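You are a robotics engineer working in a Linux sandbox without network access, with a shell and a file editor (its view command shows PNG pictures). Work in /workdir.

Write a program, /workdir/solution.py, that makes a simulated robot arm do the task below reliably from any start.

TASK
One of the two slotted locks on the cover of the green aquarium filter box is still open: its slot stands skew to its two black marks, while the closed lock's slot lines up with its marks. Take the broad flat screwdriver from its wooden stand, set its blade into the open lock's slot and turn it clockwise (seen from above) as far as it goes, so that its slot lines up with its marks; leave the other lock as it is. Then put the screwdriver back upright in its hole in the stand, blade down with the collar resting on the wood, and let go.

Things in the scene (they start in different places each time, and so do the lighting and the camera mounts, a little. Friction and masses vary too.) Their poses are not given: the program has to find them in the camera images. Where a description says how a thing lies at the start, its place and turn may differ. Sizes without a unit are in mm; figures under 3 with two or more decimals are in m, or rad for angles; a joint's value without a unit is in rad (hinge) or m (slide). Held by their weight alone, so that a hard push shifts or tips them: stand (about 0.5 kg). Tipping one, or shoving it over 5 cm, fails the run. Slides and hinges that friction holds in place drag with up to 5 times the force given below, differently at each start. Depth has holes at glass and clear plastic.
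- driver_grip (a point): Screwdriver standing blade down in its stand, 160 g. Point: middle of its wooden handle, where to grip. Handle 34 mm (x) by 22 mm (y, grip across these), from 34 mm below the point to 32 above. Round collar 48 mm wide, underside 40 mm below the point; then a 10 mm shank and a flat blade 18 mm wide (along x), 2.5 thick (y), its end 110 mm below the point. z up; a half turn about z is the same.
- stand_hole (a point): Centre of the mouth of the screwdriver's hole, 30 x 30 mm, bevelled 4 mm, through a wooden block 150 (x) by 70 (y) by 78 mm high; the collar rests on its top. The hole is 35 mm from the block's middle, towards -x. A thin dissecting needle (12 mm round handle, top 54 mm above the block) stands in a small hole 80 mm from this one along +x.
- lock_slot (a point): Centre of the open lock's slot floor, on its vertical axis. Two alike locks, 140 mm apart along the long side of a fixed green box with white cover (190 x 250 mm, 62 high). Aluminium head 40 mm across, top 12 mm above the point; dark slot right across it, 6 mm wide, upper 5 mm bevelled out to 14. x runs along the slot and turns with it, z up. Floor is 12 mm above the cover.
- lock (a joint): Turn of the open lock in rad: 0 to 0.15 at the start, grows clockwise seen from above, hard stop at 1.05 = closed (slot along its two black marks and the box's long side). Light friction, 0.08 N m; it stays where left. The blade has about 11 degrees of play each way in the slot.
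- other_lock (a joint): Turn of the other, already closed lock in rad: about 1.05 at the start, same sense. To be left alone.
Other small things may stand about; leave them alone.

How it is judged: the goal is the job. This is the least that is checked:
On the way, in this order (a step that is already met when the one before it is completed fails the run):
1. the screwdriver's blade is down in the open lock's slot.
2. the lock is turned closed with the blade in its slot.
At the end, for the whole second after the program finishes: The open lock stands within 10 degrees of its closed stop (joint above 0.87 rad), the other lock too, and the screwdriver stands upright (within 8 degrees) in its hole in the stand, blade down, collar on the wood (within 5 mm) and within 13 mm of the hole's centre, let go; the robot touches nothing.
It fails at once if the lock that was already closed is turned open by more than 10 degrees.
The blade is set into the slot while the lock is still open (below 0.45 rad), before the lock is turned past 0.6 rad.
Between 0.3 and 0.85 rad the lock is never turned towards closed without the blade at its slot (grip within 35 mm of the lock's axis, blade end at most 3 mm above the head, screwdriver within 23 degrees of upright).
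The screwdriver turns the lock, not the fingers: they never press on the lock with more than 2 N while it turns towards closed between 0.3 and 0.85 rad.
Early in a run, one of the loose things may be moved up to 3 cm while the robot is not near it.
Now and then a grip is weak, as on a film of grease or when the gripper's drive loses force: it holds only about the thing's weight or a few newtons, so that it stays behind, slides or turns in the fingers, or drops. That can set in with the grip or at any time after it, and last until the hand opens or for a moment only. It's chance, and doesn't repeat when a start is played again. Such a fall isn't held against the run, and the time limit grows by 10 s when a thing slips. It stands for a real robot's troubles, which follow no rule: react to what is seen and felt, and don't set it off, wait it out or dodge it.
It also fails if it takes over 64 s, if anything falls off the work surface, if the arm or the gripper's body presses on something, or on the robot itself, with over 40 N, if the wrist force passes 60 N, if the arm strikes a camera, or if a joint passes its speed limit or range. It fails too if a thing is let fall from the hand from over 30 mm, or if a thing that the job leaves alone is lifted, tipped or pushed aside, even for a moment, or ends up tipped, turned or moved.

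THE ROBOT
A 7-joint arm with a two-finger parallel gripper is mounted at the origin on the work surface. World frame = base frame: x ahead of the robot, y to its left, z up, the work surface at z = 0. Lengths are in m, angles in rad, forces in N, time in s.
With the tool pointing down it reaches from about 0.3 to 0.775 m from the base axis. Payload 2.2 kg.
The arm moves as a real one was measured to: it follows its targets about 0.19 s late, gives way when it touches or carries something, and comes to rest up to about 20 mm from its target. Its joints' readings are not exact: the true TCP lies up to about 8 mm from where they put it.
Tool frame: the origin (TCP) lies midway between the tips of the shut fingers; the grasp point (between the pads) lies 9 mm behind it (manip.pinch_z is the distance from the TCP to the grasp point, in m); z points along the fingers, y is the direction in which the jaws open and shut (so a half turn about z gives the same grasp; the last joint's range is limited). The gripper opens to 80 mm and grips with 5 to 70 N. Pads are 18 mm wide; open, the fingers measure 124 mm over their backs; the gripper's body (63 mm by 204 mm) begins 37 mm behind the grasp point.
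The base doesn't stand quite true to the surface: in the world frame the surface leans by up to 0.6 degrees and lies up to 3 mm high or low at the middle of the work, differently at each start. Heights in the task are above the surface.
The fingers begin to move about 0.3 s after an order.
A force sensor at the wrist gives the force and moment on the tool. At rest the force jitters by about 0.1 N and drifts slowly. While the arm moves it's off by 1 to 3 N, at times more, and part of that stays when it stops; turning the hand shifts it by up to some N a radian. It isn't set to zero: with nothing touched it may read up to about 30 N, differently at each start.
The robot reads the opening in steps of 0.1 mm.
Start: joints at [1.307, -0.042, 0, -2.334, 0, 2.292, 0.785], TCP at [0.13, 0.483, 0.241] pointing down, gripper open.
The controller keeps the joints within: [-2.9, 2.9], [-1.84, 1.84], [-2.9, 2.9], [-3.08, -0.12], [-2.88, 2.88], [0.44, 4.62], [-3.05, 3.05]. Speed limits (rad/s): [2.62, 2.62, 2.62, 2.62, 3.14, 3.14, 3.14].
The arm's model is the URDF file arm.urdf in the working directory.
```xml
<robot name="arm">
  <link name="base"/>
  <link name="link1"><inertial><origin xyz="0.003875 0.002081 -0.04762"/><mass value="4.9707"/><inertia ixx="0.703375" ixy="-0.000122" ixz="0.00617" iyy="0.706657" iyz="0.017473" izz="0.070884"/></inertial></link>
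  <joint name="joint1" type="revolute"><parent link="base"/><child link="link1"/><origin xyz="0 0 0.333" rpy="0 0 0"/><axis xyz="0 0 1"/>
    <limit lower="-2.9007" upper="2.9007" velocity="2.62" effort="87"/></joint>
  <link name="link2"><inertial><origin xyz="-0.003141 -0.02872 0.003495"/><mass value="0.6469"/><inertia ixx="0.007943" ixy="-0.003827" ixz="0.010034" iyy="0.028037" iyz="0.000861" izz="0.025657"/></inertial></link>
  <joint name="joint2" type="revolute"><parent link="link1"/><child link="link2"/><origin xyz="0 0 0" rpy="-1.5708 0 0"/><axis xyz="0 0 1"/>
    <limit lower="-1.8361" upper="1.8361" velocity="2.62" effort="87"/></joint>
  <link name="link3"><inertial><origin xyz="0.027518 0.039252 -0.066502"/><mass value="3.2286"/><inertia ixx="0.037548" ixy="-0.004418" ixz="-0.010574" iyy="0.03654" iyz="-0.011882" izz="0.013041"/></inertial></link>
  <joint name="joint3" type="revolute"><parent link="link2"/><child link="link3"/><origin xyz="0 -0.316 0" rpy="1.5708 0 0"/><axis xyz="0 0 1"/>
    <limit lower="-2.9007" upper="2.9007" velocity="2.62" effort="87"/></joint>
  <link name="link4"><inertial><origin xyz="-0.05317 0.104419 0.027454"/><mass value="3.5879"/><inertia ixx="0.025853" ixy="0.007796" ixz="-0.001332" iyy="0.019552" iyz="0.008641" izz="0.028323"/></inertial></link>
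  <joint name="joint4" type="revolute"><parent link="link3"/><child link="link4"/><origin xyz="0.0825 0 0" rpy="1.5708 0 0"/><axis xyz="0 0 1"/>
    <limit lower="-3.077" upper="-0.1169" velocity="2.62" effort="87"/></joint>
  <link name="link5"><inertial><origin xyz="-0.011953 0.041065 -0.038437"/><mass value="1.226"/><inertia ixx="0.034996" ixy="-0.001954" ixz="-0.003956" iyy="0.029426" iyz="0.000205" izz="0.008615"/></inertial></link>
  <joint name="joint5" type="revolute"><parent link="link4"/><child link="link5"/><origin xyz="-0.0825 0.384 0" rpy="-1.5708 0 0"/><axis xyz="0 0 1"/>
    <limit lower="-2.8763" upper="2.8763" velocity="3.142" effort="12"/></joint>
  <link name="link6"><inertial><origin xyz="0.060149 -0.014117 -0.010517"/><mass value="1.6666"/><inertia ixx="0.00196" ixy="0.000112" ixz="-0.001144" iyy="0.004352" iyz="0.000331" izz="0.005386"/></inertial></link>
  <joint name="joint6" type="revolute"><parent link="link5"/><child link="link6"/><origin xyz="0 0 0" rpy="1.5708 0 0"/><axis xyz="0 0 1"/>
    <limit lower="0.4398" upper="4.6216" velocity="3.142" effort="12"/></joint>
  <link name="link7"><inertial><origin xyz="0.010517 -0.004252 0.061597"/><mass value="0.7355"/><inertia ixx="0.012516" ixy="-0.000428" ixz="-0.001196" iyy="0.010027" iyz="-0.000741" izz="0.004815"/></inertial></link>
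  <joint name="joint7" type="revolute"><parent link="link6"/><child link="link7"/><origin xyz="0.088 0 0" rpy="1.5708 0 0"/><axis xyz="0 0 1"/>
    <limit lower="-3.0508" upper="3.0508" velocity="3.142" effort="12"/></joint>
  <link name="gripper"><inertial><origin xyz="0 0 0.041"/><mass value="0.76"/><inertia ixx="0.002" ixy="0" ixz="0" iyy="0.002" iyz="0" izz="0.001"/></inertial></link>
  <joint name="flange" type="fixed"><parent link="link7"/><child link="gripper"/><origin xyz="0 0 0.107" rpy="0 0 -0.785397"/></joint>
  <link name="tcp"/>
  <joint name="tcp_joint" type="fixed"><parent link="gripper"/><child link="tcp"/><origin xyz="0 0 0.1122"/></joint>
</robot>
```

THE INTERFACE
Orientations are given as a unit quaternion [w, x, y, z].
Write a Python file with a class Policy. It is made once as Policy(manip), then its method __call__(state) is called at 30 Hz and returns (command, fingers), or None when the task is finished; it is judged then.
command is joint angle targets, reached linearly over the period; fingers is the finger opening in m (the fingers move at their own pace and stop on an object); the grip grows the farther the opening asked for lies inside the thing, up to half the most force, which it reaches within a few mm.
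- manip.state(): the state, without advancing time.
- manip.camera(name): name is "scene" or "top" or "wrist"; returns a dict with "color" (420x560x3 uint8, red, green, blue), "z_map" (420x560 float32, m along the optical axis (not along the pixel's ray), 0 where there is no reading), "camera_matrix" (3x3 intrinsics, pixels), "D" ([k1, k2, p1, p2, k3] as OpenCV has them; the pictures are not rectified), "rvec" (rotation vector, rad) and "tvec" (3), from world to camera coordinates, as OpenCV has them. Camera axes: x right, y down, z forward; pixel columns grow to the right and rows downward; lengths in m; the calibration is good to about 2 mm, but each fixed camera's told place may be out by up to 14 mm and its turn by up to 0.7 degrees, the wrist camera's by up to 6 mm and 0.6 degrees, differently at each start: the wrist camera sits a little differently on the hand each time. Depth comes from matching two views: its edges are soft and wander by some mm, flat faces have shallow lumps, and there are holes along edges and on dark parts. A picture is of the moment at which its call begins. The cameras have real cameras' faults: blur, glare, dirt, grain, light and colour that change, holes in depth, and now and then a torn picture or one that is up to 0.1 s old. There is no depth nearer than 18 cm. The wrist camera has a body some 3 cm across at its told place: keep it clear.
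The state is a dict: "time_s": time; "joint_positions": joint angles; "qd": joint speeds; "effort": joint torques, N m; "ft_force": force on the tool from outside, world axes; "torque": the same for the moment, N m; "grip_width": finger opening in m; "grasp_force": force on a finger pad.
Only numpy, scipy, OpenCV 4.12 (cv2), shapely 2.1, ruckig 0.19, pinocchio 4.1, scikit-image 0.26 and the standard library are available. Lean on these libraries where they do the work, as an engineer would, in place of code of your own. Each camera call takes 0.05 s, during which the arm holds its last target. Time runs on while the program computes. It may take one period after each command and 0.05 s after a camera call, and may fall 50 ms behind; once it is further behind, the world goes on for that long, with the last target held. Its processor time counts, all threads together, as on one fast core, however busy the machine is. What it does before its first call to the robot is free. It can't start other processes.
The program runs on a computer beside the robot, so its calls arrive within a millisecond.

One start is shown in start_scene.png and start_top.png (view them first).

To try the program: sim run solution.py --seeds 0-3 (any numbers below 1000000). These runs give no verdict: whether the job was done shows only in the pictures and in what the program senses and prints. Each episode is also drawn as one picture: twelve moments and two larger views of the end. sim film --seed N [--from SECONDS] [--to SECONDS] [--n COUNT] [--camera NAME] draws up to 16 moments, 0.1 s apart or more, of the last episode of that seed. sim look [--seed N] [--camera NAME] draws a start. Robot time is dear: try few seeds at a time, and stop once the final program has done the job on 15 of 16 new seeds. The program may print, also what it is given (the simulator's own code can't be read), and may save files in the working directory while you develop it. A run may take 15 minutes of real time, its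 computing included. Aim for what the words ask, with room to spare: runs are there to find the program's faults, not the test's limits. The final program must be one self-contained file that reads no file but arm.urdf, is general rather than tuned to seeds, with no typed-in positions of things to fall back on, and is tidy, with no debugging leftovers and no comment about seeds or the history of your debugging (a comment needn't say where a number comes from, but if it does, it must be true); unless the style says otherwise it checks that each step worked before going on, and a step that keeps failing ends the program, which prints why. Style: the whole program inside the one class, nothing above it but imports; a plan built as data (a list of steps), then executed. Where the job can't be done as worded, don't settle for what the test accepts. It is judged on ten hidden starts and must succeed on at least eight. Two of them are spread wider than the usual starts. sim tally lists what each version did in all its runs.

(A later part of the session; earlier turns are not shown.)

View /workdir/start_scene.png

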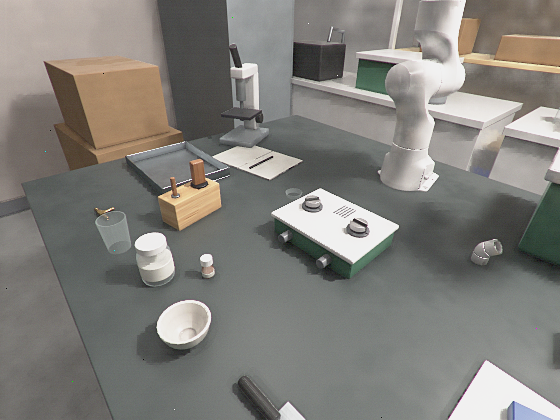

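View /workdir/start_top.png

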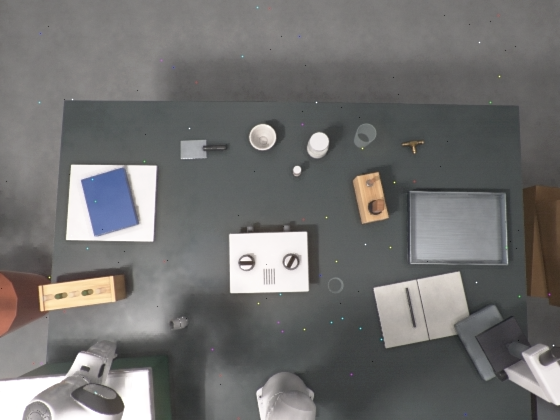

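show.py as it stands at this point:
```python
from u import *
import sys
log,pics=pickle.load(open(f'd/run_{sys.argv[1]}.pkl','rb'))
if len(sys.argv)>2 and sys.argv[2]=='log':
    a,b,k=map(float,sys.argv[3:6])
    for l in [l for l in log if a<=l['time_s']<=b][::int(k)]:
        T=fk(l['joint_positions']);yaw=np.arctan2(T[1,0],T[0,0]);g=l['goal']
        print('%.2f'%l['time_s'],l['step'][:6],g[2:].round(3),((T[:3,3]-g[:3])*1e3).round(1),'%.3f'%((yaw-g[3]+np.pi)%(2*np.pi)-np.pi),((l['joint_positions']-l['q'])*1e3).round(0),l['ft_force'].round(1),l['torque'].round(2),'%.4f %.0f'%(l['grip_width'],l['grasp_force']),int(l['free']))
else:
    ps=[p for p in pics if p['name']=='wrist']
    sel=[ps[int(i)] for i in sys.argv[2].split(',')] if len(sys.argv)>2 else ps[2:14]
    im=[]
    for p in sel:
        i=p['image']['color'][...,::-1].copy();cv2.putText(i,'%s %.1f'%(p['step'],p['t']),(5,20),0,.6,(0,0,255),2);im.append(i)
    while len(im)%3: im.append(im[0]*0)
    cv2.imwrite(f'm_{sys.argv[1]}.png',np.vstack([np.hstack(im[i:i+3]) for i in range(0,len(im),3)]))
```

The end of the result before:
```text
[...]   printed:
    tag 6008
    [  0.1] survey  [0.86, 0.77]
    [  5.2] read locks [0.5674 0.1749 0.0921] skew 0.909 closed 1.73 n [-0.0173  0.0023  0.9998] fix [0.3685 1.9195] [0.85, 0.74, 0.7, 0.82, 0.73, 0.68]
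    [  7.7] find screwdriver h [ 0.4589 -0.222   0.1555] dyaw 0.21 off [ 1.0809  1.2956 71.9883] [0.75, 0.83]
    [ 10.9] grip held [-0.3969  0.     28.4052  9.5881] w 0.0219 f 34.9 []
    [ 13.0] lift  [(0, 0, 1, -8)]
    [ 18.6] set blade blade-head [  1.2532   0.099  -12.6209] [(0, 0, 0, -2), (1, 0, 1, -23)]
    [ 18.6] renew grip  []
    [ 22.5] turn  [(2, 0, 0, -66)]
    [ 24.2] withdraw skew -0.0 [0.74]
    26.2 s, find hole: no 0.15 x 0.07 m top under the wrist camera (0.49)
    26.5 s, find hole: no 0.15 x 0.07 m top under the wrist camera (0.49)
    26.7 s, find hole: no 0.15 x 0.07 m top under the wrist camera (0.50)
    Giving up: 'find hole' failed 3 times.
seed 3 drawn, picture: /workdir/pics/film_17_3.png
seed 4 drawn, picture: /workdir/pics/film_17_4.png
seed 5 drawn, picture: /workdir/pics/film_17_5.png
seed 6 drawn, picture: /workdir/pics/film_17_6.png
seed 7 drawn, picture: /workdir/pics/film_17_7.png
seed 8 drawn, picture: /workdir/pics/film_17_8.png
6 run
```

```bash
cd /workdir; python3 show.py 1639 2,3,6,7,10,11; python3 show.py 1639 log 10.8 19 4; python3 show.py 1021 2,3,4,5,8,11,12,13,14; python3 show.py 580 log 19.5 22 3
```

View /workdir/m_1639.png

View /workdir/m_1021.png

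View /workdir/pics/film_17_5.png

```text
10.82 grip [ 0.113 -0.075  0.   ] [-0.2 -0.2 -0.6] -0.000 [-1.  2.  0.  0.  0.  0. -0.] [ 2.5 -8.6 -1.8] [-0.6  -0.23  0.1 ] 0.0310 0 0
10.95 grip [ 0.113 -0.075  0.   ] [-0.2 -0.2 -0.6] -0.000 [-1.  2.  0.  0.  0.  0. -0.] [ 2.8 -8.5 -2. ] [-0.55 -0.24  0.08] 0.0219 35 0
11.08 lift [ 0.113 -0.075  0.   ] [-0.2 -0.2 -1. ] -0.000 [-1.  3.  0.  0.  0.  2. -0.] [ 2.7 -8.5 -1.7] [-0.54 -0.24  0.1 ] 0.0219 35 0
11.22 lift [ 0.118 -0.075  0.   ] [-0.1 -0.2 -5.5] -0.000 [-1. 16.  0.  0.  0. 15. -0.] [ 2.8 -8.6 -2.3] [-0.55 -0.28  0.12] 0.0219 35 0
11.35 lift [ 0.128 -0.075  0.   ] [  0.6  -0.3 -13. ] -0.000 [-1. 37.  0. -1.  0. 41. -0.] [ 2.8 -8.5 -4.1] [-0.59 -0.28  0.09] 0.0219 35 0
11.48 lift [ 0.138 -0.075  0.   ] [  0.6  -0.3 -15.2] -0.000 [-1. 43.  0. -2.  0. 49. -0.] [ 2.  -8.2 -3.2] [-0.58 -0.21  0.09] 0.0219 35 0
11.62 lift [ 0.142 -0.075  0.   ] [  0.1  -0.3 -10.9] -0.000 [-1. 29.  0. -4. -0. 35. -0.] [ 2.6 -8.2 -2.3] [-0.57 -0.21  0.12] 0.0219 35 0
11.75 lift [ 0.143 -0.075  0.   ] [-0.3 -0.2 -5.8] -0.000 [-1. 14.  0. -4. -0. 20. -0.] [ 1.5 -8.9 -3. ] [-0.59 -0.17  0.11] 0.0219 35 0
11.88 lift [ 0.145 -0.075  0.   ] [-0.2 -0.2 -5.9] -0.000 [-1. 15.  0. -4.  0. 22. -0.] [ 1.9 -8.8 -3.2] [-0.61 -0.2   0.12] 0.0219 35 1
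12.02 lift [ 0.155 -0.075  0.   ] [ -0.1  -0.3 -14.1] -0.000 [-1. 36.  0. -6. -0. 45. -0.] [ 2.3 -8.7 -3.7] [-0.57 -0.2   0.09] 0.0219 35 1
12.15 lift [ 0.178 -0.075  0.   ] [  0.6  -0.4 -25.2] -0.000 [ -1.  63.   0. -12.  -0.  79.  -0.] [ 2.2 -8.7 -3.5] [-0.6  -0.19  0.12] 0.0219 35 1
12.28 lift [ 0.204 -0.075  0.   ] [  1.   -0.4 -30.4] -0.000 [ -1.  71.   0. -20.  -0.  94.  -0.] [ 2.5 -8.6 -3.9] [-0.61 -0.18  0.1 ] 0.0219 35 1
12.42 lift [ 0.231 -0.075  0.   ] [  0.9  -0.4 -31.1] -0.000 [ -1.  65.   0. -27.  -0.  93.  -0.] [ 2.8 -8.7 -2.4] [-0.58 -0.19  0.1 ] 0.0219 35 1
12.55 lift [ 0.255 -0.075  0.   ] [  0.6  -0.4 -28.1] -0.000 [ -1.  51.   0. -30.  -0.  82.  -0.] [ 2.2 -8.8 -3.7] [-0.58 -0.21  0.09] 0.0219 35 1
12.68 lift [ 0.267 -0.075  0.   ] [ -0.1  -0.3 -17. ] -0.000 [ -1.  27.   0. -22.  -0.  49.  -0.] [ 2.  -9.  -2.4] [-0.61 -0.21  0.11] 0.0219 35 1
12.82 lift [ 0.27  -0.075  0.   ] [-1.1 -0.1 -5.4] -0.000 [ -1.   5.   0. -10.  -0.  15.  -0.] [ 2.1 -8.4 -1.9] [-0.58 -0.18  0.14] 0.0219 35 1
12.95 lift [ 0.27  -0.075  0.   ] [-1.5 -0.1 -1. ] -0.000 [-1. -4.  0. -7. -0.  4. -0.] [ 2.4 -8.7 -3.1] [-0.58 -0.23  0.1 ] 0.0219 35 1
13.13 lift [ 0.27  -0.075  0.   ] [-1.1  0.2 -0.1] 0.000 [-0. -5.  0. -6. -0.  4. -0.] [ 2.2 -8.7 -3.5] [-0.61 -0.21  0.1 ] 0.0219 35 1
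13.37 find h [ 0.27  -0.075  0.   ] [-0.9  0.3  0.1] 0.001 [ 0. -5.  0. -5. -0.  3. -0.] [ 2.5 -8.8 -3.5] [-0.62 -0.2   0.11] 0.0219 35 1
13.50 find h [ 0.266 -0.079  0.002] [4.5 0.7 4.2] 0.005 [ 3.  5.  0. 15.  0. -6. -2.] [ 2.3 -8.8 -3.5] [-0.61 -0.2   0.11] 0.0219 35 1
13.63 find h [ 0.259 -0.086  0.006] [9.4 1.2 7.6] 0.009 [  7.  16.  -1.  37.   0. -21.  -4.] [ 2.7 -8.6 -3. ] [-0.59 -0.28  0.11] 0.0219 35 1
13.77 find h [ 0.256 -0.088  0.007] [4.  0.9 3.3] 0.008 [  5.  10.  -2.  21.   0. -18.  -5.] [ 2.1 -8.6 -3.5] [-0.57 -0.2   0.09] 0.0219 35 1
13.90 find h [ 0.256 -0.088  0.007] [0.4 0.1 0.7] 0.005 [ 2.  3. -2.  7.  0. -9. -5.] [ 2.4 -8.7 -3.1] [-0.6  -0.22  0.12] 0.0219 35 1
14.03 find h [ 0.256 -0.088  0.007] [-0.5 -0.1  0.4] 0.004 [ 1.  1. -2.  3.  0. -7. -5.] [ 2.3 -8.8 -2.8] [-0.59 -0.22  0.11] 0.0219 35 1
14.27 find h [ 0.256 -0.088  0.007] [-0.9 -0.1  0.3] 0.003 [ 1. -2. -2.  0.  0. -5. -4.] [ 2.4 -8.7 -2.9] [-0.58 -0.22  0.09] 0.0219 35 1
14.50 seat [ 0.255 -0.088  0.007] [-0.7 -0.1  1.1] 0.003 [ 1. -2. -2.  2.  0. -7. -4.] [ 2.3 -8.6 -3. ] [-0.6  -0.23  0.1 ] 0.0219 35 1
14.63 seat [ 0.247 -0.088  0.002] [-0.1 -0.2  8.5] 0.002 [  1. -11.  -2.  16.   0. -34.  -3.] [ 2.8 -8.7 -2.4] [-0.61 -0.26  0.11] 0.0219 35 1
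14.77 seat [ 0.228 -0.088 -0.009] [ 0.6 -0.2 21. ] 0.002 [  2. -30.  -2.  37.  -1. -81.  -2.] [ 2.3 -8.5 -1.2] [-0.58 -0.2   0.12] 0.0219 35 1
14.90 seat [ 0.201 -0.088 -0.024] [ 1.5 -0.2 27.9] 0.002 [   2.  -47.   -2.   45.   -2. -110.    0.] [ 2.2 -9.3 -3.2] [-0.6  -0.21  0.09] 0.0219 35 1
15.03 seat [ 0.175 -0.088 -0.04 ] [ 2.3 -0.3 28.7] 0.001 [   2.  -57.   -2.   41.   -4. -116.    2.] [ 2.4 -7.5 -2.8] [-0.57 -0.17  0.09] 0.0219 35 1
15.17 seat [ 0.148 -0.088 -0.055] [ 5.9 -0.8 31.9] 0.001 [   2.  -71.   -2.   38.   -7. -117.    5.] [-0.6 -7.4 25.7] [-0.07  0.53  0.07] 0.0219 35 1
15.30 seat [ 0.148 -0.088 -0.055] [17.2 -1.7 30.5] 0.000 [  2. -52.  -0.  35.  -4. -41.   5.] [ 0.8 -7.6 12.8] [-0.12  0.26  0.09] 0.0219 35 1
15.43 seat [ 0.148 -0.088 -0.055] [19.1 -2.  29.9] -0.000 [  2. -50.   0.  29.  -3. -17.   5.] [ 3.4 -7.5 26.4] [-0.28 -0.65  0.06] 0.0219 35 1
15.57 seat [ 0.148 -0.088 -0.055] [19.  -2.  29.7] -0.000 [  2. -50.   0.  27.  -3. -14.   5.] [ 3.6 -7.9 29.5] [-0.38 -0.74  0.06] 0.0219 35 1
15.70 seat [ 0.148 -0.088 -0.055] [18.8 -2.  29.5] -0.000 [  2. -50.   0.  27.  -3. -14.   5.] [ 4.2 -8.3 32.4] [-0.43 -0.96  0.05] 0.0219 35 1
15.83 seat [ 0.148 -0.088 -0.055] [18.7 -2.  29.5] -0.001 [  2. -50.   0.  27.  -3. -14.   5.] [ 4.5 -8.1 33.4] [-0.42 -1.05  0.05] 0.0219 35 1
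15.97 seat [ 0.148 -0.088 -0.055] [18.7 -2.  29.4] -0.001 [  1. -50.   0.  27.  -2. -14.   5.] [ 4.4 -8.1 33.7] [-0.4  -1.05  0.06] 0.0219 35 1
16.10 seat [ 0.148 -0.088 -0.055] [18.7 -2.1 29.4] -0.001 [  1. -50.   0.  27.  -2. -14.   4.] [ 4.4 -8.  33.8] [-0.37 -1.07  0.06] 0.0219 35 1
16.23 seat [ 0.148 -0.088 -0.055] [18.7 -2.1 29.4] -0.001 [  1. -50.   0.  27.  -1. -14.   4.] [ 4.3 -7.9 33.6] [-0.36 -1.04  0.06] 0.0219 35 1
16.37 seat [ 0.148 -0.088 -0.055] [18.6 -2.1 29.4] -0.001 [  1. -50.   0.  27.  -1. -15.   3.] [ 5.  -8.  35.2] [-0.37 -1.23  0.04] 0.0219 35 1
16.50 seat [ 0.148 -0.088 -0.055] [18.4 -2.1 29.4] -0.001 [  1. -50.   0.  27.  -1. -17.   3.] [ 6.2 -8.3 34.8] [-0.42 -1.52  0.04] 0.0219 35 1
16.63 seat [ 0.148 -0.088 -0.055] [18.1 -2.1 29.4] -0.000 [  1. -50.   0.  29.  -0. -22.   2.] [ 7.5 -8.2 32.5] [-0.44 -1.99  0.03] 0.0219 35 1
16.77 seat [ 0.148 -0.088 -0.056] [18.  -2.1 29.9] -0.000 [  1. -51.   0.  30.  -0. -26.   2.] [ 8.2 -8.3 31.6] [-0.46 -2.15  0.06] 0.0219 35 1
16.90 seat [ 0.143 -0.088 -0.057] [18.2 -2.2 34.4] -0.000 [  1. -64.   0.  33.  -1. -43.   2.] [ 8.  -8.2 33.8] [-0.43 -2.16  0.04] 0.0219 35 1
17.03 seat [ 0.138 -0.088 -0.058] [19.3 -2.3 38.6] -0.000 [  1. -73.   0.  39.  -1. -61.   2.] [ 6.2 -8.  41. ] [-0.36 -1.61  0.05] 0.0219 35 1
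17.17 seat [ 0.141 -0.088 -0.058] [19.8 -2.4 35.6] -0.000 [  1. -62.   0.  40.   0. -52.   1.] [ 5.8 -8.1 39.3] [-0.31 -1.36  0.05] 0.0219 35 1
17.30 seat [ 0.151 -0.088 -0.058] [19.7 -2.4 26.4] -0.000 [  1. -35.   0.  38.   1. -22.   1.] [ 6.5 -8.1 35.6] [-0.34 -1.55  0.05] 0.0219 35 1
17.43 seat [ 0.163 -0.088 -0.058] [14.8 -2.4 15.3] -0.001 [ -1.  -9.   0.  33.   2. -13.  -1.] [ 8.5 -8.5 19.1] [-0.48 -2.16  0.05] 0.0219 35 1
17.57 seat [ 0.175 -0.088 -0.058] [ 7.4 -2.1  3.4] -0.003 [ -3.  13.   0.  27.   2. -16.  -2.] [ 5.5 -9.6 13.6] [-0.78 -1.25  0.07] 0.0219 35 1
17.70 seat [ 0.187 -0.088 -0.058] [-0.6 -1.  -8.6] -0.003 [ -3.  34.   0.  17.   2. -17.  -2.] [ 3.7 -9.1  4.7] [-0.64 -0.63  0.08] 0.0219 35 1
17.83 find h [ 0.192 -0.088 -0.058] [ -8.8   0.3 -15.2] -0.003 [ -3.  40.   0.  11.   3. -37.  -2.] [ 1.3 -8.4 -4.6] [-0.61 -0.13  0.12] 0.0219 35 1
17.97 find h [ 0.189 -0.088 -0.061] [-10.7   0.6 -13.7] -0.003 [ -3.  36.   0.  16.   2. -60.  -2.] [ 1.9 -8.3 -4.1] [-0.59 -0.18  0.11] 0.0219 35 1
18.10 find h [ 0.176 -0.089 -0.072] [-5.5  0.1 -1.5] -0.002 [  -2.   18.    0.   40.    0. -103.   -0.] [ 3.2 -8.7 -2. ] [-0.62 -0.31  0.1 ] 0.0219 35 1
18.23 find h [ 0.157 -0.09  -0.087] [-3.1  0.1  7.4] -0.001 [  -2.   -5.    0.   51.   -3. -136.    3.] [ 2.4 -8.6 -2.3] [-0.6  -0.25  0.08] 0.0219 35 1
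18.37 find h [ 0.143 -0.091 -0.098] [-4.8  0.5  4.3] 0.002 [  -1.   -8.    0.   37.   -7. -119.    4.] [ 1.5 -8.4 -3.1] [-0.6  -0.13  0.09] 0.0219 35 1
18.50 find h [ 0.139 -0.091 -0.101] [-8.   0.9 -5.7] 0.003 [ -1.  10.   0.  13.  -5. -61.   1.] [ 2.  -9.2 -4.2] [-0.59 -0.05  0.09] 0.0219 35 1
18.63 find h [ 0.139 -0.091 -0.101] [-7.2  0.7 -8.6] 0.002 [ -1.  19.   0.   4.  -3. -28.  -0.] [ 1.5 -8.6 -3.2] [-0.58 -0.06  0.1 ] 0.0219 35 1
18.77 find h [ 0.139 -0.091 -0.101] [-5.7  0.5 -7.6] 0.002 [ -1.  18.   0.   4.  -2. -21.  -1.] [ 2.4 -8.8 -3. ] [-0.6  -0.1   0.07] 0.0219 35 1
18.90 find h [ 0.139 -0.091 -0.101] [-4.9  0.3 -6.1] 0.001 [ -1.  14.   0.   4.  -2. -19.  -1.] [ 2.3 -8.6 -2.9] [-0.57 -0.08  0.06] 0.0219 35 1
19.50 turn [0.182 1.497 0.027] [-0.3 -1.   2. ] 0.114 [  -1.  -10.   -0.  -13.   -3.   16. -113.] [ 2.6 -1.4 -0.4] [-0.22  0.27  0.22] 0.0219 35 0
19.60 turn [0.182 1.446 0.027] [-0.5 -1.1  2. ] 0.088 [ -1. -10.  -0. -13.  -4.  14. -86.] [ 1.9 -1.2  0.1] [-0.22  0.32  0.21] 0.0219 35 0
19.70 turn [0.182 1.425 0.027] [-0.7 -1.1  2. ] 0.050 [ -1. -10.  -0. -12.  -4.  13. -48.] [ 2.5 -0.3  0.4] [-0.15  0.34  0.2 ] 0.0219 35 0
19.80 turn [0.182 1.421 0.027] [-0.8 -1.2  2. ] 0.021 [ -1. -10.  -0. -12.  -4.  11. -19.] [ 2.2 -0.8  0.1] [-0.12  0.33  0.2 ] 0.0219 35 0
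19.90 turn [0.182 1.421 0.027] [-0.9 -1.2  2. ] 0.013 [ -1. -10.  -0. -12.  -4.  11. -11.] [ 2.2 -0.3  0.4] [-0.11  0.35  0.19] 0.0219 35 0
20.00 turn [0.182 1.421 0.027] [-0.9 -1.2  2. ] 0.012 [ -1. -10.  -0. -12.  -4.  11. -10.] [ 2.1 -0.1  0.6] [-0.12  0.36  0.21] 0.0219 35 0
20.10 turn [0.182 1.418 0.027] [-0.9 -1.2  2. ] 0.015 [ -1. -10.  -0. -12.  -4.  11. -13.] [ 2.3 -0.3  0.3] [-0.1   0.36  0.19] 0.0219 35 0
20.20 turn [0.182 1.401 0.027] [-0.8 -1.2  2. ] 0.032 [ -0. -10.  -0. -13.  -4.  12. -29.] [ 2.1 -0.3  0.3] [-0.11  0.35  0.21] 0.0219 35 0
20.30 turn [0.182 1.376 0.027] [-0.9 -1.2  2. ] 0.044 [ -0. -11.  -0. -13.  -5.  12. -42.] [ 1.6 -0.1 -0. ] [-0.1   0.39  0.23] 0.0219 35 0
20.40 turn [0.182 1.351 0.027] [-0.9 -1.2  1.9] 0.046 [ -0. -11.  -0. -13.  -5.  12. -43.] [ 1.5 -0.3 -0.1] [-0.07  0.41  0.22] 0.0219 35 0
20.50 turn [0.182 1.326 0.027] [-1.  -1.3  1.9] 0.046 [ -0. -11.  -0. -13.  -6.  12. -43.] [ 1.8 -0.3  0. ] [-0.03  0.43  0.21] 0.0219 35 0
20.60 turn [0.182 1.301 0.027] [-1.1 -1.3  1.9] 0.047 [ -0. -11.  -0. -13.  -6.  12. -43.] [ 1.8 -0.4  0.2] [0.01 0.43 0.2 ] 0.0219 35 0
20.70 turn [0.182 1.276 0.027] [-1.1 -1.3  1.9] 0.048 [ -0. -11.  -0. -13.  -7.  12. -44.] [ 1.2 -0.5  0.2] [0.01 0.42 0.35] 0.0219 35 0
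20.80 turn [0.182 1.259 0.027] [-1.1 -1.3  1.9] 0.044 [ -0. -11.  -0. -13.  -7.  12. -40.] [ 1.7 -0.4 -0.2] [0.03 0.43 0.48] 0.0219 35 0
20.90 turn [0.182 1.266 0.027] [-1.1 -1.3  1.9] 0.018 [ -0. -11.  -0. -13.  -7.  11. -14.] [ 1.9 -0.3  0. ] [0.02 0.43 0.54] 0.0219 35 0
21.00 turn [0.182 1.296 0.027] [-1.1 -1.2  2. ] -0.012 [ -0. -10.  -0. -12.  -6.  10.  16.] [2.  0.1 0.1] [0.07 0.44 0.49] 0.0219 35 0
21.10 turn [0.182 1.354 0.027] [-1.1 -1.1  2. ] -0.054 [ -0. -10.  -0. -11.  -5.   8.  57.] [ 1.8 -0.3  0.3] [0.01 0.36 0.31] 0.0219 35 0
21.20 turn [0.182 1.425 0.027] [-1.1 -1.1  2. ] -0.083 [-1. -9. -0. -9. -4.  6. 85.] [ 2.9  0.2 -0.2] [0.04 0.26 0.09] 0.0219 35 0
21.30 turn [0.182 1.491 0.027] [-1.2 -1.1  2. ] -0.090 [-1. -8. -0. -8. -3.  3. 91.] [ 3.1 -0.1 -1.1] [-0.02  0.08 -0.02] 0.0219 35 0
21.40 turn [0.182 1.535 0.027] [-1.  -1.1  2. ] -0.069 [-1. -8. -0. -7. -2.  2. 70.] [ 3.3  0.1 -1.2] [ 0.02 -0.07 -0.02] 0.0219 35 0
21.50 turn [0.182 1.551 0.027] [-0.8 -1.   2.1] -0.034 [-1. -8. -0. -7. -2.  3. 35.] [ 3.6  0.2 -1.5] [ 0.02 -0.07  0.  ] 0.0219 35 0
21.60 turn [0.182 1.553 0.027] [-0.7 -0.9  2.2] -0.011 [-1. -8. -0. -7. -2.  3. 12.] [ 3.  -0.1 -1.5] [ 0.01 -0.08 -0.02] 0.0219 35 0
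21.70 turn [0.182 1.553 0.027] [-0.7 -0.9  2.2] -0.006 [-1. -8. -0. -7. -2.  3.  7.] [ 3.3 -0.1 -1.6] [ 0.01 -0.07 -0.04] 0.0219 35 0
21.80 turn [0.182 1.553 0.027] [-0.7 -0.9  2.2] -0.006 [-1. -8. -0. -7. -2.  3.  7.] [ 3.2 -0.1 -1.6] [ 0.03 -0.06 -0.  ] 0.0219 35 0
22.00 withdr [0.182 1.553 0.027] [-0.7 -0.9  2.1] -0.006 [-1. -8. -0. -7. -2.  4.  7.] [ 3.3 -0.  -1.6] [ 0.01 -0.08 -0.03] 0.0219 35 0
```

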